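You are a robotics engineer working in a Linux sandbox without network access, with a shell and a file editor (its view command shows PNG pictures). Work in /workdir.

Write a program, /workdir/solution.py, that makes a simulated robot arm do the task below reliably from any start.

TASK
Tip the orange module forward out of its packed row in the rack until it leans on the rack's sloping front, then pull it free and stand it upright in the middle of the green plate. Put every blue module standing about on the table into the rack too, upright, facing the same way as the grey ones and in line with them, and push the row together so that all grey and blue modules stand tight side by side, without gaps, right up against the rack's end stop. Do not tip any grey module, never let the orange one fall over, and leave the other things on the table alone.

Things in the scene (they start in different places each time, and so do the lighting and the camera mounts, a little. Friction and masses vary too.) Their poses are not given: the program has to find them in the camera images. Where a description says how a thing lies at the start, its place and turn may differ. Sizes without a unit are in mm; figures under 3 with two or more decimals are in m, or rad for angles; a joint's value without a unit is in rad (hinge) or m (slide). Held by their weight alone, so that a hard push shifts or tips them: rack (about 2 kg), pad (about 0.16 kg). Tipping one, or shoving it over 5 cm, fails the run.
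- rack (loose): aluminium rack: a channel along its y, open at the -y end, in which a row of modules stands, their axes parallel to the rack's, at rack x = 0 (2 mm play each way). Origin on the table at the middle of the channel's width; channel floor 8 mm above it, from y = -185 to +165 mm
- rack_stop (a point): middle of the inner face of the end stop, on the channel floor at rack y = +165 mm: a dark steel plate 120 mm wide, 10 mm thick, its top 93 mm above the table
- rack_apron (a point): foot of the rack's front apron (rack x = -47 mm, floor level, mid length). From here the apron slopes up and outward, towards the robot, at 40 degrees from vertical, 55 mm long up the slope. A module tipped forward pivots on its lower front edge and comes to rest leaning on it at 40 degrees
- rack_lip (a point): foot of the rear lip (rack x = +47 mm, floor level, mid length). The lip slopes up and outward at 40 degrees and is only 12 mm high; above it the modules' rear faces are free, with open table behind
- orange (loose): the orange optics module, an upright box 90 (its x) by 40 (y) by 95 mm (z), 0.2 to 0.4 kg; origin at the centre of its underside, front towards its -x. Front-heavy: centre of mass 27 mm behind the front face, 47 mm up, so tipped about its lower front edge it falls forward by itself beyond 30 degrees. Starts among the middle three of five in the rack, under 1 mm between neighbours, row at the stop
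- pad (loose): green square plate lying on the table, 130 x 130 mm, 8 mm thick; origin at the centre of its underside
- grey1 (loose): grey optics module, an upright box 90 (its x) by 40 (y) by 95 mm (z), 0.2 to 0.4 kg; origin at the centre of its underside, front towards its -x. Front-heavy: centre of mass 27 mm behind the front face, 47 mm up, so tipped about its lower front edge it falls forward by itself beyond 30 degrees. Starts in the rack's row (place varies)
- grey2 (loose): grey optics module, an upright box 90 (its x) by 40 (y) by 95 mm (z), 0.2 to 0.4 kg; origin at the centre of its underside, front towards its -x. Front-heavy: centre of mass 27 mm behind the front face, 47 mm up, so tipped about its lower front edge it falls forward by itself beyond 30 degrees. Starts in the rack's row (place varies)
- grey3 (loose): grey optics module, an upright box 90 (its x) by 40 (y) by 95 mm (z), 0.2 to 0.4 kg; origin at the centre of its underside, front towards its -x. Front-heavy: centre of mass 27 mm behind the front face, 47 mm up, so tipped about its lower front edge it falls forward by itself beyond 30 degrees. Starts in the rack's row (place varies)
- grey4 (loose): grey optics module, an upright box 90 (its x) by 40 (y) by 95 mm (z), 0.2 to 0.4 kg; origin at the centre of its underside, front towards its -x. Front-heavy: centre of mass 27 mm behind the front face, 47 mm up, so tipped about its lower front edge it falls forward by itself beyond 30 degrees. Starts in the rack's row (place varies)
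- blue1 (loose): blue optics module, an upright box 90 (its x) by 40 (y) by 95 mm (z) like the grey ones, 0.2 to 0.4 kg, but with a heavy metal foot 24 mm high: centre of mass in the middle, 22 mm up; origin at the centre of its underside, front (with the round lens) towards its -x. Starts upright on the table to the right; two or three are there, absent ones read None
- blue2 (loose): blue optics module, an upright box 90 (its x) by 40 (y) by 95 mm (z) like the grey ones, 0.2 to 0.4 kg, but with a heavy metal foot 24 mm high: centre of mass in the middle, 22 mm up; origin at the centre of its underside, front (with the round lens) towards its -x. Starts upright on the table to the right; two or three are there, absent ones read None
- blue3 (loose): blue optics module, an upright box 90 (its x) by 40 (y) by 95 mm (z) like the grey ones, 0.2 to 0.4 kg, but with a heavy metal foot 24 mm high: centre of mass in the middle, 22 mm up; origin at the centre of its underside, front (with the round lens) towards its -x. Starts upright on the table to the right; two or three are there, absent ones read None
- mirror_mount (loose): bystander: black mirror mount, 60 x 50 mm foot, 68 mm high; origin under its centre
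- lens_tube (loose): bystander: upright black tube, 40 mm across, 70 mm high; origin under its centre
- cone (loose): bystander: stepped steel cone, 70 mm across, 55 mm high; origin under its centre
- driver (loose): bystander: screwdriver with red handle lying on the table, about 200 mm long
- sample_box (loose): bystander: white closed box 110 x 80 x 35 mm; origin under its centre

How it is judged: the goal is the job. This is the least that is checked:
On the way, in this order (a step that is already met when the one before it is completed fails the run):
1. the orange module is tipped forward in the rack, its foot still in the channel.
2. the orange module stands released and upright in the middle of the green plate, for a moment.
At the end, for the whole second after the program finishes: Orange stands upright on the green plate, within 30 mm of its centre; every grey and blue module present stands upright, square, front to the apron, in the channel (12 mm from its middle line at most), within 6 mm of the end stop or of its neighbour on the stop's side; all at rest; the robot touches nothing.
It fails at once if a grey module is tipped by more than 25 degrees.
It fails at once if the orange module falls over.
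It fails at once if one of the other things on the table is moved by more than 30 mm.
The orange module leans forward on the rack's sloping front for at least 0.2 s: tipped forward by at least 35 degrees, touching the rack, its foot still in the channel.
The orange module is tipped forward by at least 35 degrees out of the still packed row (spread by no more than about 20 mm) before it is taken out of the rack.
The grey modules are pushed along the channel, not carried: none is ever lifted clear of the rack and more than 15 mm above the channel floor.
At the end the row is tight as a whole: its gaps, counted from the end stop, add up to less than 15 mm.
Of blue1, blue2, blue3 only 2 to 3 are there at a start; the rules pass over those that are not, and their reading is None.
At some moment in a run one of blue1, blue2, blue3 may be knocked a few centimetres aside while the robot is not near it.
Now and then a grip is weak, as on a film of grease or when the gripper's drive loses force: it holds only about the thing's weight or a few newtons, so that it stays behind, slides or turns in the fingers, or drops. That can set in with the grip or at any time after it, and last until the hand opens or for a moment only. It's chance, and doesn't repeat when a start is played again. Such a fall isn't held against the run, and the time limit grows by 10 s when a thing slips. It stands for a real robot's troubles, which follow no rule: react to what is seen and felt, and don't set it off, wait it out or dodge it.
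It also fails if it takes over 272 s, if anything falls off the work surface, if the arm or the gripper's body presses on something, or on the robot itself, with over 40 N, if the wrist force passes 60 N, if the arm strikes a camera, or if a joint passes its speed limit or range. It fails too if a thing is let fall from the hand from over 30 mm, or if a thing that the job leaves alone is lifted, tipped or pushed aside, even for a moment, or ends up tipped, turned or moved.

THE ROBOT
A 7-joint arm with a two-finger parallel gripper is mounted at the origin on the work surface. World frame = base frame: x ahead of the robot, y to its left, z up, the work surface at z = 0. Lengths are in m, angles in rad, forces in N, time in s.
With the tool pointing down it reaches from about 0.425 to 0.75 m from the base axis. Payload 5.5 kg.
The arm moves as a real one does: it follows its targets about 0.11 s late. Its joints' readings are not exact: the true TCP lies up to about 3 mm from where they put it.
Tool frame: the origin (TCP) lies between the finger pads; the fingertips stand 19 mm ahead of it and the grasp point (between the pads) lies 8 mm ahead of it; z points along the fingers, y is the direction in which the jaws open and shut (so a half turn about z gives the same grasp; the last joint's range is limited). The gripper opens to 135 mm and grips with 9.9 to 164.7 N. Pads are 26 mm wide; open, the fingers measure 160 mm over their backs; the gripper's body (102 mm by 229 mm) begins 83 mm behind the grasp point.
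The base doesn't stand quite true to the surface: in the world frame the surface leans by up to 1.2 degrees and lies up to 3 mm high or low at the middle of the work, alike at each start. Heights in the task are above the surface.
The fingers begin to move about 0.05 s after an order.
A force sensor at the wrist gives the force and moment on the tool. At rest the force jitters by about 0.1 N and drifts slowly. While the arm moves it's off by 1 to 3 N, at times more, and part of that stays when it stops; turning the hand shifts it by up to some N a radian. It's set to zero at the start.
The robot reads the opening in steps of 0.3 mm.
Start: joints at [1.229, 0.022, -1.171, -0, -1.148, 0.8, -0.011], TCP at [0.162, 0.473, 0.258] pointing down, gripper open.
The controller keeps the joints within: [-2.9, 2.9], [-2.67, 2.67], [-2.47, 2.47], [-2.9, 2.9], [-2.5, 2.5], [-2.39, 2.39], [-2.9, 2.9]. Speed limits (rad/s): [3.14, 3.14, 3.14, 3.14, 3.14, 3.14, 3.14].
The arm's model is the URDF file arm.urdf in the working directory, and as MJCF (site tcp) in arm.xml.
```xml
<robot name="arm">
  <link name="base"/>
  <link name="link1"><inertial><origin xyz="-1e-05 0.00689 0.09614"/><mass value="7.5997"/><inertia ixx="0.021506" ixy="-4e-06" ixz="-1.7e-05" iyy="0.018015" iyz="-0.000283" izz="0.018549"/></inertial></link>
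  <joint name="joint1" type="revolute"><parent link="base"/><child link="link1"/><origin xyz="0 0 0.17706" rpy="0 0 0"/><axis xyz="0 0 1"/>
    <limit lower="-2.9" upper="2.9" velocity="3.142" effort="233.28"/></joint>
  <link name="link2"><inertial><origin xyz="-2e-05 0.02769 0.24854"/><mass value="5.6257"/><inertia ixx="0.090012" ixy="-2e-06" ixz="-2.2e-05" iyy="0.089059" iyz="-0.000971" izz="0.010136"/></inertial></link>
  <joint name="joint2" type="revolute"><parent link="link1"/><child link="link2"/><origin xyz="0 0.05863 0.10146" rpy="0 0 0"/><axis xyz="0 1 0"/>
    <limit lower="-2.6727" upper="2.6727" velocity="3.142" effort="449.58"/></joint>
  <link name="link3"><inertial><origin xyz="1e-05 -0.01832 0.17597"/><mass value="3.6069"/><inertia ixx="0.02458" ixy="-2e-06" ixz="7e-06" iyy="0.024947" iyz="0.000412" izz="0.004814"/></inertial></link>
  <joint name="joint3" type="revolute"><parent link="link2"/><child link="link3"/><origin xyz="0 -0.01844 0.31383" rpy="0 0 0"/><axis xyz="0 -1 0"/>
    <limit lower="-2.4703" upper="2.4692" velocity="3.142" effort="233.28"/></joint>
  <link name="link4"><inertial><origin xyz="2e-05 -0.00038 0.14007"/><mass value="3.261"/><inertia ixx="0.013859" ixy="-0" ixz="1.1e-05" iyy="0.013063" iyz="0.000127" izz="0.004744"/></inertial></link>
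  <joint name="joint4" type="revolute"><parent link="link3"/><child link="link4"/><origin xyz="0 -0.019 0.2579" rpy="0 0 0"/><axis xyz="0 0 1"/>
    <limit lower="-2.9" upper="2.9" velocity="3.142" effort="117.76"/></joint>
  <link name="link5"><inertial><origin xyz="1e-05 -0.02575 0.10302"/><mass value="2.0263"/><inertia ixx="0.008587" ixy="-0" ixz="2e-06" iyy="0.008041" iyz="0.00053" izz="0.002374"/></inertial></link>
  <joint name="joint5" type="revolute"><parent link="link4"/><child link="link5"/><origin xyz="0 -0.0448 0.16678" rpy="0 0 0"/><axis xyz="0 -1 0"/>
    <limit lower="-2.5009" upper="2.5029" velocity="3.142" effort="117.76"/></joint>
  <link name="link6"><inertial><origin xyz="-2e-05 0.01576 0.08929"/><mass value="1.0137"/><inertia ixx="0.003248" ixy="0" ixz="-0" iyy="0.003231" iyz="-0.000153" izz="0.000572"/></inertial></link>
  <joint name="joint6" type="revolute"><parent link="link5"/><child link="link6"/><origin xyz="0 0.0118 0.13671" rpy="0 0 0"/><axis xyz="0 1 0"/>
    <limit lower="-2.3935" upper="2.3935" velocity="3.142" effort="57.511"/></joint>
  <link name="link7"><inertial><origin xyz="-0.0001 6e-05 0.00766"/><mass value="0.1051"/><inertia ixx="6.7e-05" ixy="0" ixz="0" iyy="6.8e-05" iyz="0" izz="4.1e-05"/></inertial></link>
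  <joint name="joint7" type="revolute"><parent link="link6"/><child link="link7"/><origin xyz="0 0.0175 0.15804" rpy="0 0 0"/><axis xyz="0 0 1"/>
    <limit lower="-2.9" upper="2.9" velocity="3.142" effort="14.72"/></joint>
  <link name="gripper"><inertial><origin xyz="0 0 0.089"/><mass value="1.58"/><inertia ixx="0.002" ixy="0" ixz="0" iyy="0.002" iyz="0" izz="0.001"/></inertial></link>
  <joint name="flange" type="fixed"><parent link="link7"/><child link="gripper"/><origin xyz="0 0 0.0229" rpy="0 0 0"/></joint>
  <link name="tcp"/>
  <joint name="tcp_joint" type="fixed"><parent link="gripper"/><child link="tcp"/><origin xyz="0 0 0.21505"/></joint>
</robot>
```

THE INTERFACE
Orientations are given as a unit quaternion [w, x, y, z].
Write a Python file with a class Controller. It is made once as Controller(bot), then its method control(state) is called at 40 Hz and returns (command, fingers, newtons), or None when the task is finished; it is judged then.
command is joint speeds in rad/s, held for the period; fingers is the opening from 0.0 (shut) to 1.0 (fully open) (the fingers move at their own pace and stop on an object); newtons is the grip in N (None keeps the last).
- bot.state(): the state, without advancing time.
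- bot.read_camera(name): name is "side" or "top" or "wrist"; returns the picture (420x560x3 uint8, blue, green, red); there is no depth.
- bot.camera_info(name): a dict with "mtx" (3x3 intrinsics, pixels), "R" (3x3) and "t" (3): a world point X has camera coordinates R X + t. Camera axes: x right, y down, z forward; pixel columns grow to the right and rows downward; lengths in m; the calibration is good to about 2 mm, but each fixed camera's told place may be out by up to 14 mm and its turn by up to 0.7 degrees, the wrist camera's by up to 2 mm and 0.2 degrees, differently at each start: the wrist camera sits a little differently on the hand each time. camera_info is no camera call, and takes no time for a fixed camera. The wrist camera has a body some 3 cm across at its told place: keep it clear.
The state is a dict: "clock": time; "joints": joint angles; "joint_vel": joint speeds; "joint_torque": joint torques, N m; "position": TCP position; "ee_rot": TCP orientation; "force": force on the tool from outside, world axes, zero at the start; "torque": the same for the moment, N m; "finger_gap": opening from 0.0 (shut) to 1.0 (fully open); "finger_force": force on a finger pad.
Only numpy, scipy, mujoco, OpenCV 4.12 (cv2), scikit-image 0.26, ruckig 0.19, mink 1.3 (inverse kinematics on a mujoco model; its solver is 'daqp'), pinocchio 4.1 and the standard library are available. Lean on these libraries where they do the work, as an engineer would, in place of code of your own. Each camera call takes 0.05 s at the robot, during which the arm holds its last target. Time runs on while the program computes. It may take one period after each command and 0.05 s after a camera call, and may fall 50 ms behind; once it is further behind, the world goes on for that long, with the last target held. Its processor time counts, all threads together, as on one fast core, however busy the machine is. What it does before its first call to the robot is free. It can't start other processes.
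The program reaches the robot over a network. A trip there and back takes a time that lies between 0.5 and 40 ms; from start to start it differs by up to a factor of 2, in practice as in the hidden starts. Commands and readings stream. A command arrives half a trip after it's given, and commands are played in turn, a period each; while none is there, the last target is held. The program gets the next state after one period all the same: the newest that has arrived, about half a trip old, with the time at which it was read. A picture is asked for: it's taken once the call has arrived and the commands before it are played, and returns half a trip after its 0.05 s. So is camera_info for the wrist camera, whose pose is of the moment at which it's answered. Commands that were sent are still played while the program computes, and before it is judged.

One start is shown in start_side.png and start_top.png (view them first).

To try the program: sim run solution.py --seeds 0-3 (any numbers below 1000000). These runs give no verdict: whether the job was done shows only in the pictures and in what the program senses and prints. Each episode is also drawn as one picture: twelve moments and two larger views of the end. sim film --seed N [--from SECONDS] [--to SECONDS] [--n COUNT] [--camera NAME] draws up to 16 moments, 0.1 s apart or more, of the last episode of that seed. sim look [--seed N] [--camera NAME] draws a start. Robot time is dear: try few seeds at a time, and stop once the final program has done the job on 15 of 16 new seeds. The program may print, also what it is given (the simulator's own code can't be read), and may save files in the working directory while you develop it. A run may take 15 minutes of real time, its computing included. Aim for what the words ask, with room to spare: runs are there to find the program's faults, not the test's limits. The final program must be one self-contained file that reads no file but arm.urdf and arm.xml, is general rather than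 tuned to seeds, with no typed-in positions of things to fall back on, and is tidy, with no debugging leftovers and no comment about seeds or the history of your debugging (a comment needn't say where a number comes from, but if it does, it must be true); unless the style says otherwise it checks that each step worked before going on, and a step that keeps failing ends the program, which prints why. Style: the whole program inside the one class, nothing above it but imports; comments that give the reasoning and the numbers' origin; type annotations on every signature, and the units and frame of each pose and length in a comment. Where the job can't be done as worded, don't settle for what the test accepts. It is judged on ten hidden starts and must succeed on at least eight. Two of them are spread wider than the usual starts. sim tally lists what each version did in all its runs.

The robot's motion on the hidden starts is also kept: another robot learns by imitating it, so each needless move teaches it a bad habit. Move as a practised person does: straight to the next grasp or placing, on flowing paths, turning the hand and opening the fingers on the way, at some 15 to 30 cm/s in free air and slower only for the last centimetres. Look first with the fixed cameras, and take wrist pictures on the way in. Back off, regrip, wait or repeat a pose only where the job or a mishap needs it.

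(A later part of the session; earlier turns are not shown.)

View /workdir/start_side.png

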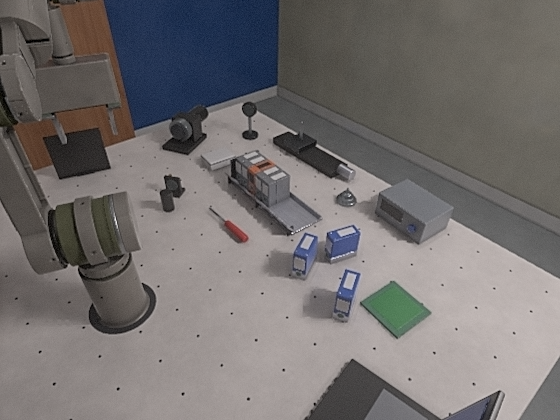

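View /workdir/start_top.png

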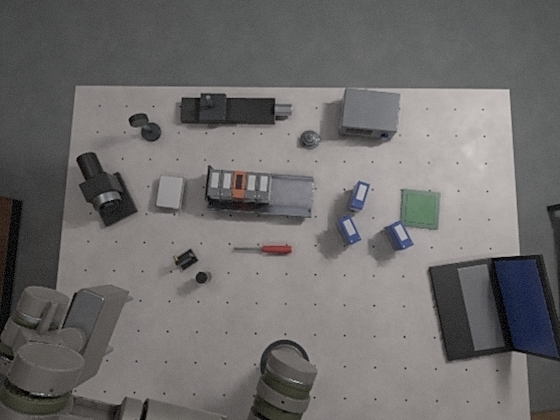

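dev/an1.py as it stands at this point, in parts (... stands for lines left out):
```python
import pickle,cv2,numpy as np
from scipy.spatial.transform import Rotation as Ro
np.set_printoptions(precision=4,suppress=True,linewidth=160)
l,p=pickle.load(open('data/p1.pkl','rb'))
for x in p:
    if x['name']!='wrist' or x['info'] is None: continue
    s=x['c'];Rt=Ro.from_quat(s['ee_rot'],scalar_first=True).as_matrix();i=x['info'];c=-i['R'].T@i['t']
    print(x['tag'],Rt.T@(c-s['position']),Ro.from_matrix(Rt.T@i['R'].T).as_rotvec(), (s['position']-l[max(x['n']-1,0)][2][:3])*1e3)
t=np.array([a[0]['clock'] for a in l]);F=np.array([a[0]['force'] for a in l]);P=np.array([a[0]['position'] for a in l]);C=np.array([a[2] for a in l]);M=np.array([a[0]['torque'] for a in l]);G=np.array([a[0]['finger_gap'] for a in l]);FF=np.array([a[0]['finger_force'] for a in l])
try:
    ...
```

```bash
cd /workdir; cat > solution.py <<'E'
from __future__ import annotations

import itertools
from collections import Counter, deque
from typing import Any, Callable, Iterator, NamedTuple

import cv2
import mink
import mujoco
import numpy as np
import ruckig
from scipy.spatial.transform import Rotation


class Controller:
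    """Takes the orange module out of the rack and closes the row with the blue ones.

    Shut fingers tip the orange module from behind; it is then taken by its sides,
    which the tipping has freed. A blue module is taken by its front and rear, so no
    finger comes between it and the row, and the one grasp both places it and pushes
    the row up to the stop.

    Units are m, rad, s and N. Unless a comment names another frame, everything is in
    the table frame: the world frame moved so that z = 0 is the work surface.
    A "pose" is a 4x4 matrix. A "hand" is (x, y, z, yaw, tilt) of the TCP: at yaw 0 the
    jaws open along y and the camera is on the -x side; tilt turns the hand about the
    jaw axis, from pointing down, and leans it to the camera's side when positive.
    The job is a generator that yields once per control period.
    """

    class Mishap(Exception):
        """A step did not work; the job backs off and takes it up again."""

    class View(NamedTuple):
        """A picture, ready to measure in."""
        contrast: dict[str, np.ndarray]  # per colour: high on the body, low on a label
        usable: np.ndarray               # 1 where the gripper does not hide the scene
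        mtx: np.ndarray                  # intrinsics, pixels
        camera: np.ndarray               # pose of the camera
        tool: np.ndarray                 # pose of the TCP when the picture was taken

    class Move(NamedTuple):
        """One stroke of the hand. Strokes that overlap in time add up to a curve."""
        start: float                          # s of commanded time
        progress: ruckig.Trajectory           # runs from 0 to 1
        path: Callable[[float], np.ndarray]   # progress -> hand, less the hand at the end

    class Grasp(NamedTuple):
        """How to take a module, and where it goes."""
        hand: np.ndarray
        width: float              # m between the pads when they hold it
        spot: np.ndarray | None   # pose to stand it at; None for the end of the row

    PERIOD = 0.025  # s

    # The surface in the world frame, the same at every start: its height (m) under
    # the base axis and its slopes along x and y. Measured by touching it at four
    # places; the table's hole pattern in the wrist camera gave the same slopes.
    SURFACE = (0.0009, -0.0043, 0.0111)

    # From the task sheet, m. Module sizes are in the module's frame.
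    SIZE = np.array([0.090, 0.040, 0.095])
    FOOT = 0.024       # height of a blue module's bare metal foot
    BALANCE = -0.018   # x of the orange module's centre of mass
    FLOOR = 0.008      # height of the channel floor, and of the plate
    PLATE = 0.130
    LEAN = np.radians(40)
    OPENING = 0.135
    TIP = 0.019        # fingertips ahead of the TCP
    PAD = 0.008        # grasp point ahead of the TCP

    # Labels in the module's frame, as centre and two half sides (m), measured in
    # rectified wrist pictures. The top label is off centre, which tells front from rear.
    TOP_LABEL = np.array([[0.008, 0, 0.095], [0.025, 0, 0], [0, 0.011, 0]])
    FRONT_LABEL = np.array([[-0.045, 0, 0.068], [0, 0, 0.020], [0, 0.014, 0]])

    FAST = 0.28    # m/s in free air
    SLIDE = 0.06   # m/s along the channel
    CREEP = 0.007  # m/s into a contact: the arm is stiff (some 15 N/mm) and stops late
    GRIP = 30.0    # N: ample for 0.4 kg, yet a jammed module slips before the wrist's limit
    CARRY = 0.128  # m, underside of a carried module: 25 mm above the tallest thing passed
    HOVER = 0.19   # m, TCP height from which a standing module is seen clear of the fingers
    SPARE = 0.008  # m between each open finger and the module
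    CELL = 0.002   # m per pixel of a plan view
    TRIES = 7      # attempts on one module before the program gives up

    def __init__(self, bot: Any) -> None:
        self.bot = bot
        model = mujoco.MjModel.from_xml_path("arm.xml")
        self.arm = mink.Configuration(model)
        self.limits = [mink.ConfigurationLimit(model, min_distance_from_limits=0.04)]
        self.tcp_task = mink.FrameTask("tcp", "site", position_cost=1.0, orientation_cost=0.5)
        # The spare freedom keeps the elbow from folding up when the hand leans inwards.
        self.posture_task = mink.PostureTask(model, np.array([0, 1, 3, 3, 1, 1, 0]) * 2e-3)
        height, slope_x, slope_y = self.SURFACE
        self.to_world = self._pose([0, 0, height], [slope_y, -slope_x, 0])
        self.to_table = np.linalg.inv(self.to_world)
        self.outlines = {colour: self._outline(colour) for colour in ("orange", "blue", "grey")}

        self.state = bot.state()
        self.arm.update(self.state["joints"])
        self.posture_task.set_target(self.state["joints"])
        self.joints = np.array(self.state["joints"])  # the arm's target, rad
        # Read while the arm is at rest, so that later pictures need no second call.
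        wrist = bot.camera_info("wrist")
        self.wrist_mtx = np.array(wrist["mtx"])
        self.mount = np.linalg.inv(self._tool(self.state)) @ self._camera(wrist)  # tool frame
        self.top_shift = np.zeros(3)  # m, corrects the top camera's told place

        self.time = 0.0                                  # s of commands given so far
        self.goal = self._hand(self._tool(self.state))   # hand once all strokes have ended
        self.moves: list[Controller.Move] = []
        self.give: np.ndarray | None = None   # unit vector along which the hand yields to force
        self.forces: deque[np.ndarray] = deque(maxlen=20)  # N, the last half second
        self.opening = self.OPENING

        self.modules: dict[str, np.ndarray] = {}   # poses of "orange", "blue1", ...
        self.homes: list[np.ndarray] = []          # where blue ones stood: free of bystanders
        self.plate = np.eye(4)                     # pose of the middle of its top
        self.row: np.ndarray | None = None         # pose of the module at the end stop
        self.lost: set[str] = set()
        self.done: list[str] = []
        self.held: Controller.Grasp | None = None
        self.in_hand = np.eye(4)                   # pose of the held module, tool frame
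        self.job = self._job()

    def control(self, state: dict[str, Any]) -> tuple[np.ndarray, float, float] | None:
        """Advances the job by one period and turns the commanded hand into joint speeds."""
        self.state = state
        self.forces.append(np.array(state["force"]))
        try:
            next(self.job)
        except StopIteration:
            return None
        if self.give is not None:
            # 0.01 mm per N and period settles against 15 N/mm in 0.2 s, well above the
            # loop's delay; the first 1.5 N may be the sensor's error.
            force = self.forces[-1] @ self.give
            self.goal[:3] += self.give * 1e-5 * (force - np.clip(force, -1.5, 1.5))
        self.time += self.PERIOD
        self.moves = [m for m in self.moves if self.time < m.start + m.progress.duration]
        target = self.to_world @ self._tool_at(self._commanded())
        self.tcp_task.set_target(mink.SE3.from_matrix(target))
        for _ in range(2):
            step = mink.solve_ik(self.arm, [self.tcp_task, self.posture_task], 1.0, "daqp",
                                 damping=1e-4, limits=self.limits)
            self.arm.integrate_inplace(step, 1.0)
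        speeds = (self.arm.q - self.joints) / self.PERIOD
        speeds /= max(1.0, np.abs(speeds).max() / 2.4)  # rad/s; the limit is 3.14
        self.joints += speeds * self.PERIOD
        return speeds, self.opening / self.OPENING, self.GRIP

    # ------------------------------------------------------------------ the job

    def _job(self) -> Iterator[None]:
        """Works on one unfinished module after another, from whatever state it is in."""
        try:
            self._survey()
        except self.Mishap as mishap:
            print(f"Stopped: {mishap}.")
            return
        tries: Counter[str] = Counter()
        name = "orange"
        while name is not None:
            tries[name] += 1
            try:
                if self.held is None:
                    yield from self._fetch(name)
                if self.held is not None:
                    yield from self._seat(name) if self.held.spot is None else self._stand(name)
            except self.Mishap as mishap:
                print(f"{self.state['clock']:.1f} s, {name}: {mishap}")
                yield from self._back_off()
            if name not in self.done and tries[name] >= self.TRIES:
                yield from self._rest()
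                print(f"Stopped: {name} is not in place after {self.TRIES} attempts.")
                return
            if name in self.done:
                if len(self.done) == len(self.modules):
                    yield from self._rest()
                    self._review()
                name = self._choose()
        print("Done: the orange module is on the plate and the row is tight.")

    def _choose(self) -> str | None:
        """The orange module first; then the nearest blue one with room for the fingers."""
        left = [name for name in self.modules if name not in self.done]
        return min(left, default=None, key=lambda name: (
            name != "orange",
            not self._in_channel(self.modules[name]),
            self._row_grasp(name, self.modules[name]) is None,
            np.linalg.norm(self.modules[name][:2, 3] - self.goal[:2])))

    def _fetch(self, name: str) -> Iterator[None]:
        """Goes to a module and grips it; the orange one is first tipped out of the row."""
        if name in self.lost:
            yield from self._search(name)
        module = self.modules[name]
        if name == "orange" and self._upright(module) and (
                self.row is None or self._in_channel(module)):
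            yield from self._tip()
        elif self._upright(module):
            yield from self._sight(name)
        grasp = self._plan(name)
        self.opening = grasp.width + 2 * self.SPARE
        if self._upright(self.modules[name]):
            yield from self._swoop(grasp.hand)
        else:
            grasp = yield from self._enter_slanted(name, grasp)
        yield from self._grip(name, grasp)

    def _tip(self) -> Iterator[None]:
        """Pushes the orange module's rear with shut fingers until it falls on the apron."""
        def finger(back: float, up: float, angle: float) -> np.ndarray:
            """The hand whose leading fingertip edge is at (back, up), in m from the
            module's lower front edge, with the module tipped by angle."""
            tipped = self._tipped(self.modules["orange"], angle)
            hand = np.r_[0, 0, 0, self._yaw(self.modules["orange"]), angle / 2]
            edge = self._tool_at(hand)[:3, :3] @ [0.013, 0, self.TIP]  # pads are 26 mm wide
            hand[:3] = self._place(tipped, [back - self.SIZE[0] / 2, 0, up]) - edge
            return hand

        self.opening = 0.0
        behind = self.SIZE[0] + 0.008
        above = finger(behind, 0.072, 0)
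        above[2] = self.HOVER + 0.03  # from here the camera takes in the whole row
        yield from self._travel(above, lead=0.25)
        self._read_row(self._look("wrist"))
        yield from self._swoop(finger(behind, 0.072, 0), lead=0.2)
        yield from self._go(finger(self.SIZE[0], 0.072, 0), 0.04, lead=0.2)
        # The finger follows the rear face round the pivot, creeping up it so that friction
        # helps the tipping. Past 30 degrees the module falls; 37 frees a pinched one too.
        end = np.radians(37)
        self._start(lambda s: finger(self.SIZE[0], 0.072 + 0.008 * s, end * s), 0.07)
        yield from self._until(0.15)
        clear = finger(self.SIZE[0], self.SIZE[2] + 0.022, self.LEAN)
        self.modules["orange"] = self._tipped(self.modules["orange"], self.LEAN)
        yield from self._go(clear, lead=0.25)

    def _sight(self, name: str) -> Iterator[None]:
        """Heads for a standing module and measures it on the way in: it may have moved."""
        grasp = self._plan(name)
        self.opening = grasp.width + 2 * self.SPARE
        yield from self._travel(np.r_[grasp.hand[:2], self.HOVER, grasp.hand[3:]], lead=0.3)
        expected = self.modules[name]
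        seen = self._standing(self._look("wrist"), self._colour(name), expected[:3, 3], 0.2)
        others = [pose for other, pose in self.modules.items() if other != name]
        seen = [pose for pose in seen if self._apart(pose, expected) < 0.08
                and all(self._apart(pose, other) > 0.025 for other in others)]
        if not seen:
            self.lost.add(name)
            raise self.Mishap("it is not standing where it was last seen")
        self.modules[name] = min(seen, key=lambda pose: self._apart(pose, expected))

    def _enter_slanted(self, name: str, grasp: Controller.Grasp) -> Iterator[None]:
        """Brings the fingers round a leaning or lying module; returns the grasp as made."""
        before = self._backed(grasp.hand, 0.058)  # the fingertips just clear the module
        if np.linalg.norm(before[:3] - self.goal[:3]) > 0.1 or abs(before[3] - self.goal[3]) > 0.2:
            yield from self._travel(np.r_[before[:2], self.HOVER, before[3:]], lead=0.25)
        yield from self._go(before, 0.2, lead=0.1)
        expected = self.modules[name]
        seen, match = self._fit(self._look("wrist"), self._colour(name), expected, "free", 20)
        turned = Rotation.from_matrix(expected[:3, :3].T @ seen[:3, :3]).magnitude()
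        if match < 0.45 or turned > np.radians(8):
            self.lost.add(name)
            raise self.Mishap("it does not lean or lie as expected")
        print(f"{name} leans by {np.degrees(np.arccos(seen[2, 2])):.0f} degrees")
        hand = grasp.hand.copy()
        hand[:3] = self._place(seen @ np.linalg.inv(expected), hand[:3])
        self.modules[name] = seen
        yield from self._go(self._backed(hand, 0.058), lead=0.25)
        yield from self._go(hand, 0.15)
        return grasp._replace(hand=hand)

    def _grip(self, name: str, grasp: Controller.Grasp) -> Iterator[None]:
        """Shuts the fingers. The hand gives way sideways, so that a module that cannot
        move, such as the orange one in its slot, is not pressed against its neighbours."""
        self.opening = 0.0
        self.give = self._tool_at(self.goal)[:3, 1]
        yield from self._wait(0.35)
        if abs(self._gap() - grasp.width) > 0.005:
            self.lost.add(name)
            raise self.Mishap(f"the fingers closed to {self._gap() * 1e3:.0f} mm")
        self.held = grasp
        self.in_hand = np.linalg.inv(self._tool_at(grasp.hand)) @ self.modules[name]

    def _stand(self, name: str) -> Iterator[None]:
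        """Carries the held module to its spot, righting it on the way, and sets it down."""
        spot = self.held.spot.copy()
        yield from self._lift(name)
        yield from self._carry(name, spot)
        view = self._look("wrist")
        self._read_held(view, name)
        if name == "orange":
            self._read_plate(view)
            spot[:3, 3] = self.plate[:3, 3]
        # Stop short by what the heights from the camera and the joints may be out.
        yield from self._swoop(self._holding(spot, 0.005), lead=0.05)
        if not (yield from self._feel(np.array([0, 0, -1.0]), 0.012, 3.0)):
            raise self.Mishap("it did not touch down")
        seen = yield from self._release(name)
        if not self._upright(seen) or self._apart(seen, spot) > 0.012:
            self.lost.add(name)
            raise self.Mishap("it does not stand where it was put")
        if name == "orange":
            self.done.append(name)
            print(f"orange stands {self._apart(seen, self.plate) * 1e3:.0f} mm off the plate's centre")
        yield from self._withdraw()

    def _seat(self, name: str) -> Iterator[None]:
        """Lowers the held blue module into the channel and pushes the row to the stop."""
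        slot = -self.SIZE[1] * self._row_count()  # m, row frame: its y in a tight row
        # 3 mm above the floor the sloping walls leave it 4.5 mm of play each way.
        afloat = 0.003
        if not self._in_channel(self.modules[name]):
            gap = 0.012
            end = self._row_end()
            yield from self._lift(name)
            yield from self._carry(name, self._slot(end - self.SIZE[1] - gap))
            view = self._look("wrist")
            self._read_held(view, name)
            end = self._read_row_end(view, end)
            yield from self._swoop(self._holding(self._slot(end - self.SIZE[1] - gap), afloat), 0.1)
            view = self._look("wrist")
            self._read_held(view, name)
            self._read_row_end(view, end)
        along, across = self.row[:3, 1], self.row[:3, 0]
        idle = np.median(self.forces, axis=0)
        self.give = across
        yield from self._go(self._holding(self._slot(slot - 0.004), afloat), self.SLIDE)
        drag = max(0.0, (idle - np.median(self.forces, axis=0)) @ along)
        yield from self._feel(np.array([0, 0, -1.0]), 0.008, 3.0)
        # The row has reached the stop when the push rises well above its sliding friction.
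        firm = yield from self._feel(along, 0.008, drag + 7.0, idle)
        seen = yield from self._release(name)
        short = slot - self._in_row(seen)[1]
        print(f"{name} stands {short * 1e3:.1f} mm short of its place, stop felt: {firm}")
        if not self._in_channel(seen):
            self.lost.add(name)
            raise self.Mishap("it does not stand square in the channel")
        if not firm or short > 0.005:
            raise self.Mishap("the row is not tight yet")
        self.row[:3, 3] -= along * short  # the touch is a better measure than the first picture
        self.done.append(name)
        yield from self._withdraw()

    def _lift(self, name: str) -> Iterator[None]:
        """Takes the held module up to carrying height."""
        module = self._tool_at(self.goal) @ self.in_hand
        if name == "orange" and abs(self._in_row(module)[0]) < 0.03 and module[2, 3] < 0.06:
            # Out of the slot along a line steeper than the apron, so that it does not rub.
            out = self._tipped(self.row, self.LEAN - 0.15)[:3, 2]
            yield from self._go(self.goal + np.r_[out * 0.075, 0, 0], 0.15, lead=0.4)
            module = self._tool_at(self.goal) @ self.in_hand
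        self.give = None
        lowest = self._place(module, self._corners(0.0))[:, 2].min()
        yield from self._go(self.goal + [0, 0, max(0.0, self.CARRY - lowest), 0, 0], lead=0.45)

    def _carry(self, name: str, spot: np.ndarray) -> Iterator[None]:
        """Takes the held module to above the pose spot; returns while still under way."""
        try:
            yield from self._go(self._holding(spot, self.CARRY - spot[2, 3]), lead=0.3)
        finally:
            self.modules[name] = self._tool(self.state) @ self.in_hand

    def _release(self, name: str) -> Iterator[None]:
        """Opens the fingers; returns the pose in which the module is then seen."""
        self.give = None
        self.opening = self.held.width + 2 * self.SPARE
        self.held = None
        yield from self._wait(0.2)
        view = self._look("wrist")
        self.modules[name], match = self._fit_held(view, name)
        if match < 0.5:
            self.lost.add(name)
            raise self.Mishap("it is not between the fingers")
        return self.modules[name]

    def _withdraw(self) -> Iterator[None]:
        """Draws the open fingers off a module, then up to where they clear everything."""
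        if abs(self.goal[4]) > 0.1:
            yield from self._go(self._backed(self.goal, 0.06), lead=0.3)
        yield from self._go(np.r_[self.goal[:2], max(self.goal[2], 0.16), self.goal[3:]], lead=0.42)

    def _back_off(self) -> Iterator[None]:
        """After a mishap: stops, and clears the scene. What is still held stays held."""
        self.give = None
        if self.held is None and self._gap() > 0.02:
            self.opening = min(self.OPENING, max(self.opening, self._gap()))
        try:
            yield from self._until(0.0)
            if self.held is None:
                yield from self._withdraw()
        except self.Mishap as mishap:
            print(f"while backing off: {mishap}")

    def _search(self, name: str) -> Iterator[None]:
        """Finds a module that has dropped or been pushed, in whatever way it lies."""
        where = self.modules[name][:3, 3]
        for camera in (None, "top", "side"):
            if camera is not None:
                view = self._look(camera)
                blob = self._blob(view, name)
                if blob is None:
                    continue
                where = self._ground(view, self._centroid(blob), 0.04)
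            self.opening = self.OPENING
            # The hand stays a little beyond it, where the fingers do not hide it.
            yaw = np.arctan2(where[1], where[0])
            reach = np.clip(np.hypot(where[0], where[1]) + 0.02, 0.42, 0.72)
            yield from self._travel(np.array([reach * np.cos(yaw), reach * np.sin(yaw), 0.23, yaw, 0]), 0)
            pose = self._recognise(self._look("wrist"), name)
            if pose is not None:
                self.modules[name] = pose
                self.lost.discard(name)
                return
        raise self.Mishap("it cannot be found")

    def _review(self) -> None:
        """Last look from the top camera; whatever is out of place is taken up again."""
        view = self._look("top")
        for name in list(self.done):
            if name == "orange":
                seen = self._standing(view, "orange", self.plate[:3, 3], 0.1)
                good = any(self._apart(pose, self.plate) < 0.03 for pose in seen)
            else:
                good = True
            if not good:
                self.done.remove(name)
                self.lost.add(name)

    # ------------------------------------------------------------------ grasps

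    def _plan(self, name: str) -> Controller.Grasp:
        """A grasp that takes the module straight to its place if there is one, or else
        one that stands it up somewhere it can be taken from."""
        module = self.modules[name]
        if name != "orange" and (grasp := self._row_grasp(name, module)) is not None:
            return grasp
        if name == "orange":
            places, yaw = [self.plate[:3, 3]], self._yaw(self.plate)
        else:
            here = self._place(module, [0, 0, self.SIZE[2] / 2])
            places, yaw = [np.r_[place[:2], 0] for place in (here, *self.homes)], 0.0
        turns = np.radians([0, 90, -90, 180, 30, -30, 60, -60, 120, -120, 150, -150])
        grasps = [(hand, width) for hand, width in self._holds(name, module)
                  if self._possible(name, hand, width)]
        for place, (hand, width), turn in itertools.product(places, grasps, turns):
            spot = self._pose(place, [0, 0, yaw + turn])
            final = self._hand(spot @ np.linalg.inv(module) @ self._tool_at(hand))
            if self._possible(name, final, width) and (name == "orange" or (
                    self._room(name, self._place(spot, self._lattice([-0.045, -0.02, 0.012], [0.045, 0.02, 0.095]))) > 0.01
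                    and self._row_grasp(name, spot) is not None)):
                return self.Grasp(hand, width, spot)
        self.lost.add(name)
        raise self.Mishap("there is no room to grasp it")

    def _row_grasp(self, name: str, module: np.ndarray) -> Controller.Grasp | None:
        """The grasp by front and rear that will have the camera facing down the row.
        It is as deep as leaves the top label in the camera's sight."""
        hand = np.r_[self._place(module, [0, 0, 0.069]), self._yaw(module) - np.pi / 2, 0]
        hand = self._hand(self._tool_at(hand))
        if self._upright(module) and self._possible(name, hand, self.SIZE[0]):
            return self.Grasp(hand, self.SIZE[0], None)
        return None

    def _holds(self, name: str, module: np.ndarray) -> Iterator[tuple[np.ndarray, float]]:
        """Hands and widths from which one turn about the jaw axis rights the module."""
        for axis, sign in itertools.product((1, 0), (1, -1)):
            jaw = sign * module[:3, axis]
            if abs(jaw[2]) > 0.5:
                continue
            yaw = np.arctan2(-jaw[0], jaw[1])
            lean = np.arctan2(-module[:2, 2] @ [np.cos(yaw), np.sin(yaw)], module[2, 2])
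            if abs(lean) < np.radians(50):
                # In line with the module and above its centre of mass, where it hangs
                # upright even in a weak grip. At this depth the fingertips stay 6 mm
                # ahead of the leaning orange module's neighbours.
                over = self.BALANCE if name == "orange" and axis == 1 else 0.0
                point, tilts = self._place(module, [over, 0, 0.069]), [lean]
            else:
                # A lying module's quarter turn is shared between picking and placing.
                point = self._place(module, [0, 0, 0.058]) + [0, 0, 0.005]
                tilts = [share * lean for share in (0.45, 0.35, 0.55)]
            for tilt in tilts:
                hand = self._backed(np.r_[point, yaw, tilt], self.PAD)
                yield self._hand(self._tool_at(hand)), self.SIZE[axis]

    def _possible(self, name: str, hand: np.ndarray, width: float) -> bool:
        """Whether the arm reaches a hand, and the open gripper has room there."""
        tool = self._tool_at(hand)
        # From the arm's model: joint 6 is 0.396 m behind the TCP, the shoulder 0.279 m up,
        # and the links between them are 0.875 m long.
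        wrist = self._place(tool, [0, 0, -0.396]) - [0, 0, 0.279]
        twist = np.arctan2(hand[1], hand[0]) - hand[3]  # about the angle of joint 7
        if (np.hypot(*wrist[:2]) < 0.16 or np.linalg.norm(wrist) > 0.85
                or abs(twist) > 2.7 - 0.6 * abs(hand[4]) or abs(hand[4]) > 1.1):
            return False
        inner = width / 2 + self.SPARE
        finger = self._lattice([-0.013, inner, -0.075], [0.013, inner + 0.0125, self.TIP])
        body = self._lattice([-0.051, -0.115, -0.135], [0.051, 0.115, -0.075])
        camera = self._lattice(self.mount[:3, 3] - 0.02, self.mount[:3, 3] + 0.02)
        points = np.vstack([finger, finger * [1, -1, 1], body, camera])
        return self._room(name, self._place(tool, points)) > 0.002

    def _room(self, name: str, points: np.ndarray) -> float:
        """Least distance (m) from points to the table, rack, plate and other modules."""
        low, high = self._corners(0.0)[[0, -1]]
        boxes = [(pose, low, high) for other, pose in self.modules.items() if other != name]
        boxes.append((self.plate, [-0.065, -0.065, -0.008], [0.065, 0.065, 0]))
        if self.row is not None:
            # Row frame: the stop's face is at y = 0.02 and the open end at -0.33.
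            end = self._row_end() - self.SIZE[1] / 2
            apron = self.row @ self._pose([-0.047, 0, 0], [0, -self.LEAN, 0])
            boxes += [(self.row, [-0.045, end, 0], [0.045, 0.03, 0.095]),
                      (self.row, [-0.06, -0.33, -0.008], [0.06, 0.03, 0]),
                      (self.row, [0.047, -0.33, 0], [0.06, 0.03, 0.012]),
                      (apron, [-0.004, -0.33, 0], [0, 0.03, 0.055])]
        room = points[:, 2].min()
        for pose, low, high in boxes:
            local = self._place(np.linalg.inv(pose), points)
            room = min(room, np.linalg.norm(local - np.clip(local, low, high), axis=1).min())
        return room

    def _holding(self, module: np.ndarray, above: float) -> np.ndarray:
        """The hand that has the held module at a pose, raised by above (m)."""
        tool = module @ np.linalg.inv(self.in_hand)
        return self._hand(tool) + [0, 0, above, 0, 0]

    # ------------------------------------------------------------------ the row

    def _slot(self, y: float) -> np.ndarray:
        """Pose of a module on the channel's middle line at y (m, row frame)."""
        return self.row @ self._pose([0, y, 0], [0, 0, 0])

    def _in_row(self, module: np.ndarray) -> np.ndarray:
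        """A module's origin in the row frame, m."""
        return self._place(np.linalg.inv(self.row), module[:3, 3])

    def _row_count(self) -> int:
        """Modules in the finished part of the row: four grey ones and the seated blue."""
        return 4 + sum(name != "orange" for name in self.done)

    def _row_end(self) -> float:
        """y (m, row frame) of the row's last module. The orange one's slot stays open
        until the first blue one has pushed it shut."""
        return -self.SIZE[1] * max(self._row_count() - 1, 4.05)

    def _in_channel(self, module: np.ndarray) -> bool:
        """Whether a module stands in the channel, facing the apron."""
        x, y, z = self._in_row(module)
        return bool(self._upright(module) and abs(x) < 0.008 and -0.32 < y < 0.01
                    and abs(z) < 0.007 and module[:3, 0] @ self.row[:3, 0] > np.cos(0.12))

    # ------------------------------------------------------------------ motion

    def _start(self, path: Callable[[float], np.ndarray], speed: float) -> None:
        """Adds a stroke along path, hands for 0 to 1, to the ones under way."""
        hands = np.array([path(s) for s in np.linspace(0, 1, 5)])
        steps = np.diff(hands, axis=0)
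        # A radian counts as 0.2 m, so that the hand turns at 1.4 rad/s at most.
        length = max(np.linalg.norm(steps[:, :3], axis=1).sum(),
                     0.2 * np.linalg.norm(steps[:, 3:], axis=1).sum(), 1e-5)
        request = ruckig.InputParameter(1)
        request.current_position, request.target_position = [0.0], [1.0]
        request.max_velocity = [speed / length]
        request.max_acceleration = [0.8 / length]  # m/s^2: under a tenth of a module's weight
        request.max_jerk = [5.0 / length]
        progress = ruckig.Trajectory(1)
        ruckig.Ruckig(1).calculate(request, progress)
        self.moves.append(self.Move(self.time, progress, lambda s: path(s) - hands[-1]))
        self.goal = self.goal + hands[-1] - hands[0]

    def _commanded(self) -> np.ndarray:
        """The hand that the strokes under way add up to now."""
        return self.goal + sum(move.path(move.progress.at_time(self.time - move.start)[0][0])
                               for move in self.moves)

    def _go(self, hand: np.ndarray, speed: float = FAST, lead: float = 0.0) -> Iterator[None]:
        """Straight to a hand. Returns lead (s) early, so the next stroke rounds the corner."""
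        origin, step = self.goal.copy(), hand - self.goal
        self._start(lambda s: origin + s * step, speed)
        yield from self._until(lead)

    def _travel(self, hand: np.ndarray, lead: float) -> Iterator[None]:
        """To a hand above the scene, rising first if the fingers are down among things."""
        if self.goal[2] < 0.15:
            yield from self._withdraw()
        yield from self._go(hand, lead=lead)

    def _swoop(self, hand: np.ndarray, lead: float = 0.0) -> Iterator[None]:
        """Down to a hand from roughly above it. The descent takes over 0.3 s to get
        among the modules, and by then the sideways correction is over."""
        yield from self._go(np.r_[hand[:2], self.goal[2], hand[3:]], lead=0.3)
        yield from self._go(hand, 0.2, lead)

    def _feel(self, direction: np.ndarray, travel: float, newtons: float,
              idle: np.ndarray | None = None) -> Iterator[None]:
        """Creeps up to travel (m) along a unit vector; returns whether it met a force of
        newtons beyond the idle reading, and if so takes the pressure off again."""
        idle = np.median(self.forces, axis=0) if idle is None else idle
        origin = self.goal.copy()
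        self._start(lambda s: origin + np.r_[s * travel * direction, 0, 0], self.CREEP)
        while self.moves:
            yield from self._tick()
            if (idle - self.forces[-1]) @ direction > newtons:
                self.goal, self.moves = self._commanded(), []
                ahead = (self.goal[:3] - self._tool(self.state)[:3, 3]) @ direction
                self.goal[:3] -= ahead * direction
                return True
        return False

    def _until(self, lead: float) -> Iterator[None]:
        """Until no stroke has more than lead (s) left."""
        while any(m.start + m.progress.duration - self.time > lead for m in self.moves):
            yield from self._tick()

    def _wait(self, seconds: float) -> Iterator[None]:
        for _ in range(round(seconds / self.PERIOD)):
            yield from self._tick()

    def _rest(self) -> Iterator[None]:
        """Lets the strokes run out and the arm, 0.11 s behind them, catch up."""
        while self.moves:
            yield
        for _ in range(6):
            yield

    def _tick(self) -> Iterator[None]:
        """One period, watching for a lost module and for an unplanned contact."""
        yield
        if self.held is not None and self._gap() < self.held.width - 0.012:
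            self.held = None
            self.lost.update(name for name in self.modules if name == self.current)
            self._brake()
            raise self.Mishap("it slipped out of the fingers")
        if np.linalg.norm(self.forces[-1]) > 35:
            self.goal, self.moves = self._hand(self._tool(self.state)), []
            for _ in range(8):
                yield
            raise self.Mishap("the hand ran into something")

    def _brake(self) -> None:
        """Replaces the strokes under way by a short stop."""
        here = self._commanded()
        self.time -= self.PERIOD
        speed = (here - self._commanded()) / self.PERIOD
        self.time += self.PERIOD
        self.goal, self.moves = here, []

    def _gap(self) -> float:
        """Between the pads, m."""
        return self.state["finger_gap"] * self.OPENING

    # ------------------------------------------------------------------ what the pictures tell

    def _survey(self) -> None:
        """Rough places of everything, from the top camera."""
        view = self._look("top")
        ahead = np.array([0.5, 0.0, 0.0])  # with 0.75 m round it, covers all the arm reaches
        orange = self._standing(view, "orange", ahead + [0, 0, self.FLOOR], 0.75)
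        blues = self._standing(view, "blue", ahead, 0.75)
        plate = self._green(view, ahead, 0.75)
        if not orange or len(blues) < 2 or plate is None:
            raise self.Mishap("the top camera does not show the modules and the plate")
        (x, y), _, angle = cv2.minAreaRect(plate)
        self.plate = self._pose([x, y, self.FLOOR], [0, 0, np.radians((angle + 45) % 90 - 45)])
        self.modules["orange"] = orange[0]
        for number, pose in enumerate(blues, 1):
            self.modules[f"blue{number}"] = pose

    def _read_row(self, view: Controller.View) -> None:
        """Measures the orange module and the packed row; the line through the five
        labels gives the channel's direction far better than any one label."""
        guess = self.modules["orange"]
        seen = self._standing(view, "orange", guess[:3, 3], 0.1)
        if not seen:
            self.lost.add("orange")
            raise self.Mishap("it is not standing where it was last seen")
        orange = self.modules["orange"] = seen[0]
        if self.row is not None:
            return
        greys = [pose for pose in self._labelled(view, orange, 0.16)
                 if abs((pose[:3, 3] - orange[:3, 3]) @ orange[:3, 0]) < 0.01]
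        if len(greys) != 4:
            raise self.Mishap(f"{len(greys)} grey modules are seen beside it")
        points = np.array([pose[:3, 3] for pose in (orange, *greys)])
        middle = points.mean(axis=0)
        along = np.linalg.svd(points[:, :2] - middle[:2])[2][0]
        along *= np.sign(along @ orange[:2, 1])
        first = middle + np.r_[along, 0] * ((points - middle)[:, :2] @ along).max()
        self.row = self._pose(first, [0, 0, np.arctan2(-along[0], along[1])])
        self.modules["orange"] = self._slot(self._in_row(orange)[1])
        # The wrist camera is the more exact: its difference corrects all the top one saw.
        self.top_shift[:2] = (orange - guess)[:2, 3]
        self.plate[:3, 3] += self.top_shift
        for name, pose in self.modules.items():
            if name != "orange":
                pose[:3, 3] += self.top_shift
                self.homes.append(pose[:3, 3].copy())

    def _read_row_end(self, view: Controller.View, expected: float) -> float:
        """y (m, row frame) of the row's last module. The row's line is moved onto the
        modules seen: as the held one is measured by the same camera, its errors cancel."""
        held = view.tool @ self.in_hand
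        seen = [self._in_row(pose) for pose in self._labelled(view, self._slot(expected), 0.13)
                if np.linalg.norm(pose[:3, 3] - held[:3, 3]) > 0.03]
        seen = np.array([point for point in seen if abs(point[0]) < 0.008 and abs(point[2]) < 0.008])
        if len(seen) == 0:
            return expected
        self.row[:3, 3] += self.row[:3, :3] @ (np.median(seen, axis=0) * [1, 0, 1])
        return min(seen[:, 1].min(), expected + self.SIZE[1] / 4)

    def _read_held(self, view: Controller.View, name: str) -> None:
        """Measures how the module sits in the fingers: it may have slid or turned."""
        seen, match = self._fit_held(view, name)
        if match > 0.5:
            in_hand = np.linalg.inv(view.tool) @ seen
            slid = np.linalg.norm((in_hand - self.in_hand)[:3, 3])
            if slid > 0.006:
                print(f"{name} has slipped by {slid * 1e3:.0f} mm in the fingers")
            self.in_hand = in_hand

    def _fit_held(self, view: Controller.View, name: str) -> tuple[np.ndarray, float]:
        """Pose of the module between the fingers, and the share of its edges matched."""
        colour = self._colour(name)
        best = self._fit(view, colour, view.tool @ self.in_hand, "held", 14)
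        return best

    def _read_plate(self, view: Controller.View) -> None:
        """Corrects the plate's centre. Part of it may be hidden, so the centre is moved
        just as far as it takes for the plate to cover all the green seen."""
        green = self._green(view, self.plate[:3, 3], 0.13)
        if green is not None:
            local = (green - self.plate[:2, 3]) @ self.plate[:2, :2]
            bounds = np.sort([local.max(axis=0) - self.PLATE / 2, local.min(axis=0) + self.PLATE / 2], axis=0)
            self.plate[:2, 3] += self.plate[:2, :2] @ np.clip(0.0, *bounds)

    def _blob(self, view: Controller.View, name: str) -> np.ndarray | None:
        return None

    def _recognise(self, view: Controller.View, name: str) -> np.ndarray | None:
        return None

    def _standing(self, view: Controller.View, colour: str, around: np.ndarray,
                  radius: float) -> list[np.ndarray]:
        """Poses of the upright modules of a colour near a point at their underside's
        height, best match first. Of the two ways round a label, the outline picks one."""
        found = []
        for centre, yaw in self._labels(view, colour, around, radius):
            ways = [self._under_label(centre, yaw + turn) for turn in (0, np.pi)]
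            pose, match = max((self._fit(view, colour, way, "upright", 5) for way in ways),
                              key=lambda fit: fit[1])
            if match > 0.4:
                found.append((pose, match))
        return [pose for pose, _ in sorted(found, key=lambda fit: -fit[1])]

    def _labelled(self, view: Controller.View, like: np.ndarray, radius: float) -> list[np.ndarray]:
        """Poses of the white-labelled modules near the pose like and facing its way."""
        found = []
        for centre, yaw in self._labels(view, "grey", like[:3, 3], radius):
            if abs(np.sin(yaw - self._yaw(like))) < 0.2:
                pose, match = self._fit(view, "grey", self._under_label(centre, self._yaw(like)), "upright", 5)
                if match > 0.7:
                    found.append(pose)
        return found

    def _under_label(self, centre: np.ndarray, yaw: float) -> np.ndarray:
        """Pose of the upright module whose top label is at centre (m)."""
        return self._pose(centre, [0, 0, yaw]) @ self._pose(-self.TOP_LABEL[0], [0, 0, 0])

    # ------------------------------------------------------------------ image processing

    def _look(self, camera: str) -> Controller.View:
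        """Takes a picture; the arm may be moving."""
        before = self.bot.state()
        image = self.bot.read_camera(camera)
        after = self.bot.state()
        # The picture dates from the start of the call's 0.05 s.
        share = np.clip(1 - 0.05 / max(after["clock"] - before["clock"], 0.05), 0, 1)
        hands = [self._tool(before), self._tool(after)]
        tool = mink.SE3.from_matrix(hands[0]).interpolate(mink.SE3.from_matrix(hands[1]), share).as_matrix()
        usable = np.ones(image.shape[:2], np.uint8)
        if camera == "wrist":
            mtx, pose = self.wrist_mtx, tool @ self.mount
        else:
            info = self.bot.camera_info(camera)
            mtx, pose = np.array(info["mtx"]), self._camera(info)
            pose[:3, 3] += self.top_shift * (camera == "top")
        # Most of any picture is grey, which gives the colour of the light.
        cast = np.median(image[::8, ::8].reshape(-1, 3), axis=0)
        blue, green, red = (channel.astype(np.float32) * np.float32(cast.mean() / level)
                            for channel, level in zip(cv2.split(image), cast))
        contrast = {"orange": np.minimum(red - blue, 3 * (green - blue)),  # not the red handle
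                    "blue": blue - red, "grey": -green, "green": green - np.maximum(red, blue)}
        view = self.View(contrast, usable, mtx, pose, tool)
        if camera == "wrist":
            usable[360:] = 0  # the gripper's body fills the bottom of the picture
            inner = after["finger_gap"] * self.OPENING / 2 - 0.002
            finger = np.array([[x, inner + y, z] for x in (-0.016, 0.016)
                               for y, z in ((0, 0.021), (0.016, 0.021), (0, -0.075), (0.026, -0.075))])
            for side in (1, -1):
                outline = self._project(view, self._place(tool, finger * [1, side, 1]))
                cv2.fillConvexPoly(usable, cv2.convexHull(np.int32(outline)), 0)
        return view

    def _plan_view(self, view: Controller.View, colour: str, centre: np.ndarray,
                   radius: float) -> np.ndarray:
        """The level plane through centre (m) seen from straight above, x across and y
        down, out to radius (m). What cannot be seen is NaN."""
        to_camera = np.linalg.inv(view.camera)[:3]
        plane = np.array([[self.CELL, 0, centre[0] - radius], [0, self.CELL, centre[1] - radius],
                          [0, 0, centre[2]], [0, 0, 1]])
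        image = np.where(view.usable, view.contrast[colour], np.float32(np.nan))
        size = round(2 * radius / self.CELL)
        return cv2.warpPerspective(image, view.mtx @ to_camera @ plane, (size, size),
                                   flags=cv2.WARP_INVERSE_MAP | cv2.INTER_LINEAR, borderValue=np.nan)

    def _labels(self, view: Controller.View, colour: str, around: np.ndarray,
                radius: float) -> list[tuple[np.ndarray, float]]:
        """Centres (m) and directions of the top labels of modules standing near around.
        A label is a patch of the right size at any of ten thresholds, whatever the light."""
        centre = around + [0, 0, self.SIZE[2]]
        plan = self._plan_view(view, colour, centre, radius)
        if np.isnan(plan).all():
            return []
        patches: list[tuple[float, np.ndarray, float]] = []
        lowest = np.nanmin(plan) if colour == "grey" else 5.0
        for level in np.linspace(lowest, np.nanmax(plan), 12)[1:-1]:
            mask = np.uint8(~(plan > level))  # a label cut by the unseen merges with it
            for contour in cv2.findContours(mask, cv2.RETR_LIST, cv2.CHAIN_APPROX_SIMPLE)[0]:
                area = cv2.contourArea(contour, oriented=True) * -self.CELL ** 2
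                if 5e-4 < area < 15e-4:
                    middle, sides, angle = cv2.minAreaRect(contour)
                    width, length = np.sort(sides) * self.CELL
                    error = max(abs(length - 0.049), abs(width - 0.021))
                    if error < 0.006 and area > 0.7 * length * width:
                        point = centre + np.r_[np.array(middle) * self.CELL - radius, 0]
                        patches.append((error, point, np.radians(angle + 90 * (sides[0] < sides[1]))))
        labels: list[tuple[np.ndarray, float]] = []
        for _, point, yaw in sorted(patches, key=lambda patch: patch[0]):
            if all(np.linalg.norm(point - other) > 0.015 for other, _ in labels):
                labels.append((point, yaw))
        return labels

    def _green(self, view: Controller.View, around: np.ndarray, radius: float) -> np.ndarray | None:
        """Outline (m, x and y) of the largest green patch at the plate's height, if any."""
        centre = np.r_[around[:2], self.FLOOR]
        plan = self._plan_view(view, "green", centre, radius)
        # The plate's rim is a much duller green than its middle.
        mask = cv2.morphologyEx(np.uint8(plan > 8), cv2.MORPH_OPEN, np.ones((3, 3), np.uint8))
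        contours = cv2.findContours(mask, cv2.RETR_EXTERNAL, cv2.CHAIN_APPROX_SIMPLE)[0]
        largest = max(contours, key=cv2.contourArea, default=None)
        if largest is None or cv2.contourArea(largest) * self.CELL ** 2 < 0.2 * self.PLATE ** 2:
            return None
        return np.float32(centre[:2] + largest[:, 0] * self.CELL - radius)

    def _outline(self, colour: str) -> np.ndarray:
        """Points on a module's edges, in its frame. Each has five vectors: its place (m),
        the edge's direction, the way to the coloured side, its face's normal, and the
        normal of the face across the edge (zero if that face is not of the same colour).
        A grey module hardly stands out from the rack, so only its top label is used."""
        faces = [(self.TOP_LABEL, True)]
        if colour != "grey":
            low, high = self._corners(self.FOOT * (colour == "blue"))[[0, -1]]
            half = np.diag(high - low) / 2
            faces.append((self.FRONT_LABEL, True))
            for axis, sign in itertools.product(range(3), (1, -1)):
                if colour == "orange" or (axis, sign) != (2, -1):
                    faces.append(([(low + high) / 2 + sign * half[axis],
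                                   sign * half[axis - 2], half[axis - 1]], False))
        points = []
        for (centre, u, v), is_label in faces:
            normal = np.cross(u, v) / np.linalg.norm(np.cross(u, v))
            for out, along in ((u, v), (-u, v), (v, u), (-v, u)):
                outward, length = out / np.linalg.norm(out), np.linalg.norm(along)
                bare = is_label or (colour == "blue" and outward[2] < 0)
                for s in np.linspace(-0.85, 0.85, round(length / 0.0025)):
                    points.append([centre + out + s * along, along / length,
                                   outward if is_label else -outward, normal, outward * (not bare)])
        return np.array(points)

    def _fit(self, view: Controller.View, colour: str, pose: np.ndarray, freedom: str,
             reach: int) -> tuple[np.ndarray, float]:
        """Moves a module's pose until its edges lie on the picture's, searching reach
        pixels to each side. Returns the pose and the share of the edge points matched.
        freedom is "upright" (turns about z only), "held" (about the jaw axis) or "free"."""
        axes = {"upright": np.eye(3)[:, 2:], "held": view.tool[:3, 1:2], "free": np.eye(3)}[freedom]
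        place, along, inward, normal, across = self.outlines[colour].transpose(1, 0, 2)
        pose, match = pose.copy(), 0.0
        for span in (reach, reach, max(reach // 2, 3), 3, 3):
            sight = self._place(np.linalg.inv(pose), view.camera[:3, 3]) - place
            sight /= np.linalg.norm(sight, axis=1, keepdims=True)
            shown = ((normal * sight).sum(1) > 0.12) & ((across * sight).sum(1) <= 0.02)
            points = self._place(pose, place[shown])
            pixels = self._project(view, points)
            # How each pixel moves with its point, pixels per m.
            slopes = np.stack([self._project(view, points + 1e-4 * e) - pixels for e in np.eye(3)], 2) / 1e-4
            tangents = np.einsum("nij,nj->ni", slopes, along[shown] @ pose[:3, :3].T)
            normals = tangents[:, ::-1] * [1, -1] / np.linalg.norm(tangents, axis=1, keepdims=True)
            gradients = np.einsum("ni,nij->nj", normals, slopes)
            side = np.sign((gradients * (inward[shown] @ pose[:3, :3].T)).sum(1))[:, None]
            offsets, strength = self._edges(view, colour, pixels, normals * side, span)
            seen = strength >= 0
            edge = strength > 4  # grey levels per pixel; the noise is about 2
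            if edge.sum() < 10:
                return pose, 0.0
            match = np.sum(edge & (np.abs(offsets) < 1.5)) / seen.sum()
            pivot = points[edge].mean(axis=0)
            gradients, offsets = (gradients * side)[edge], offsets[edge]
            jacobian = np.c_[gradients, np.cross(points[edge] - pivot, gradients) @ axes]
            # Damped, so that what the picture leaves open stays as it was: a step of
            # 2 mm or 0.05 rad weighs like one point that is a pixel out.
            damping = np.diag(np.r_[[1 / 0.002] * 3, [1 / 0.05] * axes.shape[1]] ** 2)
            step = np.zeros(jacobian.shape[1])
            for scale in (span, span / 3, span / 6):
                weighted = jacobian.T / (1 + ((offsets - jacobian @ step) / scale) ** 2)
                step = np.linalg.solve(weighted @ jacobian + damping, weighted @ offsets)
            pose = self._pose(pivot + step[:3], axes @ step[3:]) @ self._pose(-pivot, [0, 0, 0]) @ pose
        return pose, match

    def _edges(self, view: Controller.View, colour: str, pixels: np.ndarray, normals: np.ndarray,
               span: int) -> tuple[np.ndarray, np.ndarray]:
        """Along each normal, the offset (pixels) and steepness of the best rise in
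        contrast within span pixels. The steepness is -1 where the point is hidden."""
        if len(pixels) == 0:
            return np.zeros(0), np.zeros(0)
        steps = np.arange(-span - 2, span + 3)
        grid = np.float32(pixels[:, None] + steps[:, None] * normals[:, None])
        profile = cv2.remap(view.contrast[colour], grid, None, cv2.INTER_LINEAR, borderMode=cv2.BORDER_REPLICATE)
        usable = cv2.remap(view.usable, grid, None, cv2.INTER_NEAREST)
        rise = (profile[:, 2:] - profile[:, :-2]) / 2 * (usable[:, 2:] & usable[:, :-2])
        best = 1 + np.argmax(rise[:, 1:-1] / (1 + (steps[2:-2] / span) ** 2), axis=1)
        left, peak, right = (rise[np.arange(len(rise)), best + k] for k in (-1, 0, 1))
        fine = np.clip((right - left) / np.maximum(2 * (2 * peak - left - right), 1e-3), -1, 1)
        return steps[best + 1] + fine, np.where(usable[:, span + 2], np.maximum(peak, 0), -1)

    # ------------------------------------------------------------------ geometry

    @staticmethod
    def _pose(position: Any, rotation: Any) -> np.ndarray:
        """Pose from a position (m) and a rotation vector (rad)."""
        pose = np.eye(4)
        pose[:3, :3], pose[:3, 3] = cv2.Rodrigues(np.array(rotation, float))[0], position
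        return pose

    @staticmethod
    def _place(pose: np.ndarray, points: Any) -> np.ndarray:
        """Points (m) given in a pose's own frame, in the frame that the pose is in."""
        return np.asarray(points) @ pose[:3, :3].T + pose[:3, 3]

    @staticmethod
    def _lattice(low: Any, high: Any) -> np.ndarray:
        """Points that fill a box between two corners (m), at most 15 mm apart."""
        lines = [np.linspace(a, b, 2 + int((b - a) / 0.015)) for a, b in zip(low, high)]
        return np.stack(np.meshgrid(*lines), axis=-1).reshape(-1, 3)

    @staticmethod
    def _yaw(pose: np.ndarray) -> float:
        return float(np.arctan2(pose[1, 0], pose[0, 0]))

    @staticmethod
    def _upright(module: np.ndarray) -> bool:
        return bool(module[2, 2] > np.cos(np.radians(6)))

    @staticmethod
    def _apart(one: np.ndarray, other: np.ndarray) -> float:
        """Level distance between two poses, m."""
        return float(np.linalg.norm(one[:2, 3] - other[:2, 3]))

    @staticmethod
    def _colour(name: str) -> str:
        return name.rstrip("0123456789")

    def _corners(self, bottom: float) -> np.ndarray:
        """Corners (m, module frame) of the module above a height, lowest first."""
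        x, y, z = self.SIZE
        return np.array(list(itertools.product((-x / 2, x / 2), (-y / 2, y / 2), (bottom, z))))

    def _tipped(self, module: np.ndarray, angle: float) -> np.ndarray:
        """A module's pose after tipping forward about its lower front edge."""
        edge = np.array([-self.SIZE[0] / 2, 0, 0])
        return module @ self._pose(edge, [0, -angle, 0]) @ self._pose(-edge, [0, 0, 0])

    def _project(self, view: Controller.View, points: np.ndarray) -> np.ndarray:
        """Pixels at which points (m) appear."""
        rays = (points - view.camera[:3, 3]) @ view.camera[:3, :3] @ view.mtx.T
        return rays[..., :2] / rays[..., 2:]

    def _camera(self, info: dict[str, Any]) -> np.ndarray:
        """Pose of a camera from its calibration."""
        to_camera = np.eye(4)
        to_camera[:3, :3], to_camera[:3, 3] = info["R"], info["t"]
        return self.to_table @ np.linalg.inv(to_camera)

    def _tool(self, state: dict[str, Any]) -> np.ndarray:
        """Pose of the TCP in a state."""
        rotation = Rotation.from_quat(np.roll(state["ee_rot"], -1)).as_rotvec()
        return self.to_table @ self._pose(state["position"], rotation)

    def _tool_at(self, hand: np.ndarray) -> np.ndarray:
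        """Pose of the TCP for a hand."""
        return self._pose(hand[:3], [0, 0, hand[3]]) @ self._pose([0, 0, 0], [0, np.pi - hand[4], 0])

    @staticmethod
    def _hand(tool: np.ndarray) -> np.ndarray:
        """The hand for a TCP pose, its yaw within half a turn of joint 7's middle."""
        bearing = np.arctan2(tool[1, 3], tool[0, 3])
        yaw = bearing + (np.arctan2(-tool[0, 1], tool[1, 1]) - bearing + np.pi) % (2 * np.pi) - np.pi
        tilt = np.arctan2(tool[:2, 2] @ [np.cos(yaw), np.sin(yaw)], -tool[2, 2])
        return np.r_[tool[:3, 3], yaw, tilt]

    def _backed(self, hand: np.ndarray, distance: float) -> np.ndarray:
        """A hand drawn back along its fingers by distance (m)."""
        return np.r_[self._place(self._tool_at(hand), [0, 0, -distance]), hand[3:]]
E
cat > dev/off.py <<'E'
import sys,pickle,cv2,numpy as np,time,glob
sys.path.insert(0,'/workdir')
from solution import Controller
np.set_printoptions(precision=4,suppress=True,linewidth=160)
class Bot:
    def __init__(s,st,infos): s.st=[st];s.infos=infos
    def state(s): return s.st.pop(0) if len(s.st)>1 else s.st[0]
    def camera_info(s,n): return s.infos[n]
    def read_camera(s,n): return s.im
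def view(c,name,im,a,b):
    c.bot.st=[a,b];c.bot.im=im;return c._look(name)
def desc(p): return np.r_[p[:3,3]*1e3,np.degrees(Controller._yaw(p)),np.degrees(np.arccos(min(1,p[2,2])))].round(1)
def overlay(c,v,im,items,S=2):
    im=im.copy();im[v.usable==0]//=2;im=cv2.resize(im,None,fx=S,fy=S,interpolation=cv2.INTER_CUBIC)
    for col,p in items:
        place,al,inw,n,ac=c.outlines[col].transpose(1,0,2);s=c._place(np.linalg.inv(p),v.camera[:3,3])-place;s/=np.linalg.norm(s,axis=1,keepdims=True)
        sh=((n*s).sum(1)>.12)&((ac*s).sum(1)<=.02)
        for u in c._project(v,c._place(p,place[sh])): cv2.circle(im,tuple(np.int32((u+.5)*S-.5+.5)),1,(0,255,0),-1)
    return im
E
cat > dev/t1.py <<'E'
from off import *
l,p=pickle.load(open('data/p1.pkl','rb'));d={x['tag']:x for x in p}
c=Controller(Bot(d['w0']['c'],{'wrist':d['w0']['info'],'top':d['t0']['info']}))
c.bot.im=d['t0']['im'];t=time.time();c._survey();print(time.time()-t,{k:desc(v) for k,v in c.modules.items()},desc(c.plate))
ims=[]
for tag in ['mov1','mov2','rack','rack_low','rack_end','blue90','blue-90','pad','blues']:
    e=d[tag];t=time.time();v=view(c,'wrist',e['im'],e['a'],e['b']);t1=time.time()
    o=c._standing(v,'orange',c.modules['orange'][:3,3],.1);t2=time.time();g=c._labelled(v,c.modules['orange'],.16);t3=time.time();b=c._standing(v,'blue',np.r_[v.tool[:2,3],0],.25)
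    print(tag,np.diff([t,t1,t2,t3,time.time()]))
    for x in o+g+b: print('   ',desc(x))
    if tag in('pad','blues'): c._read_plate(v);print('plate',desc(c.plate))
    if tag in('mov1','rack','pad','blues'): ims.append(overlay(c,v,e['im'],[('orange',x) for x in o]+[('grey',x) for x in g]+[('blue',x) for x in b]))
cv2.imwrite('dev/a.png',np.vstack([np.hstack(ims[:2]),np.hstack(ims[2:])]))
E
python dev/t1.py
```

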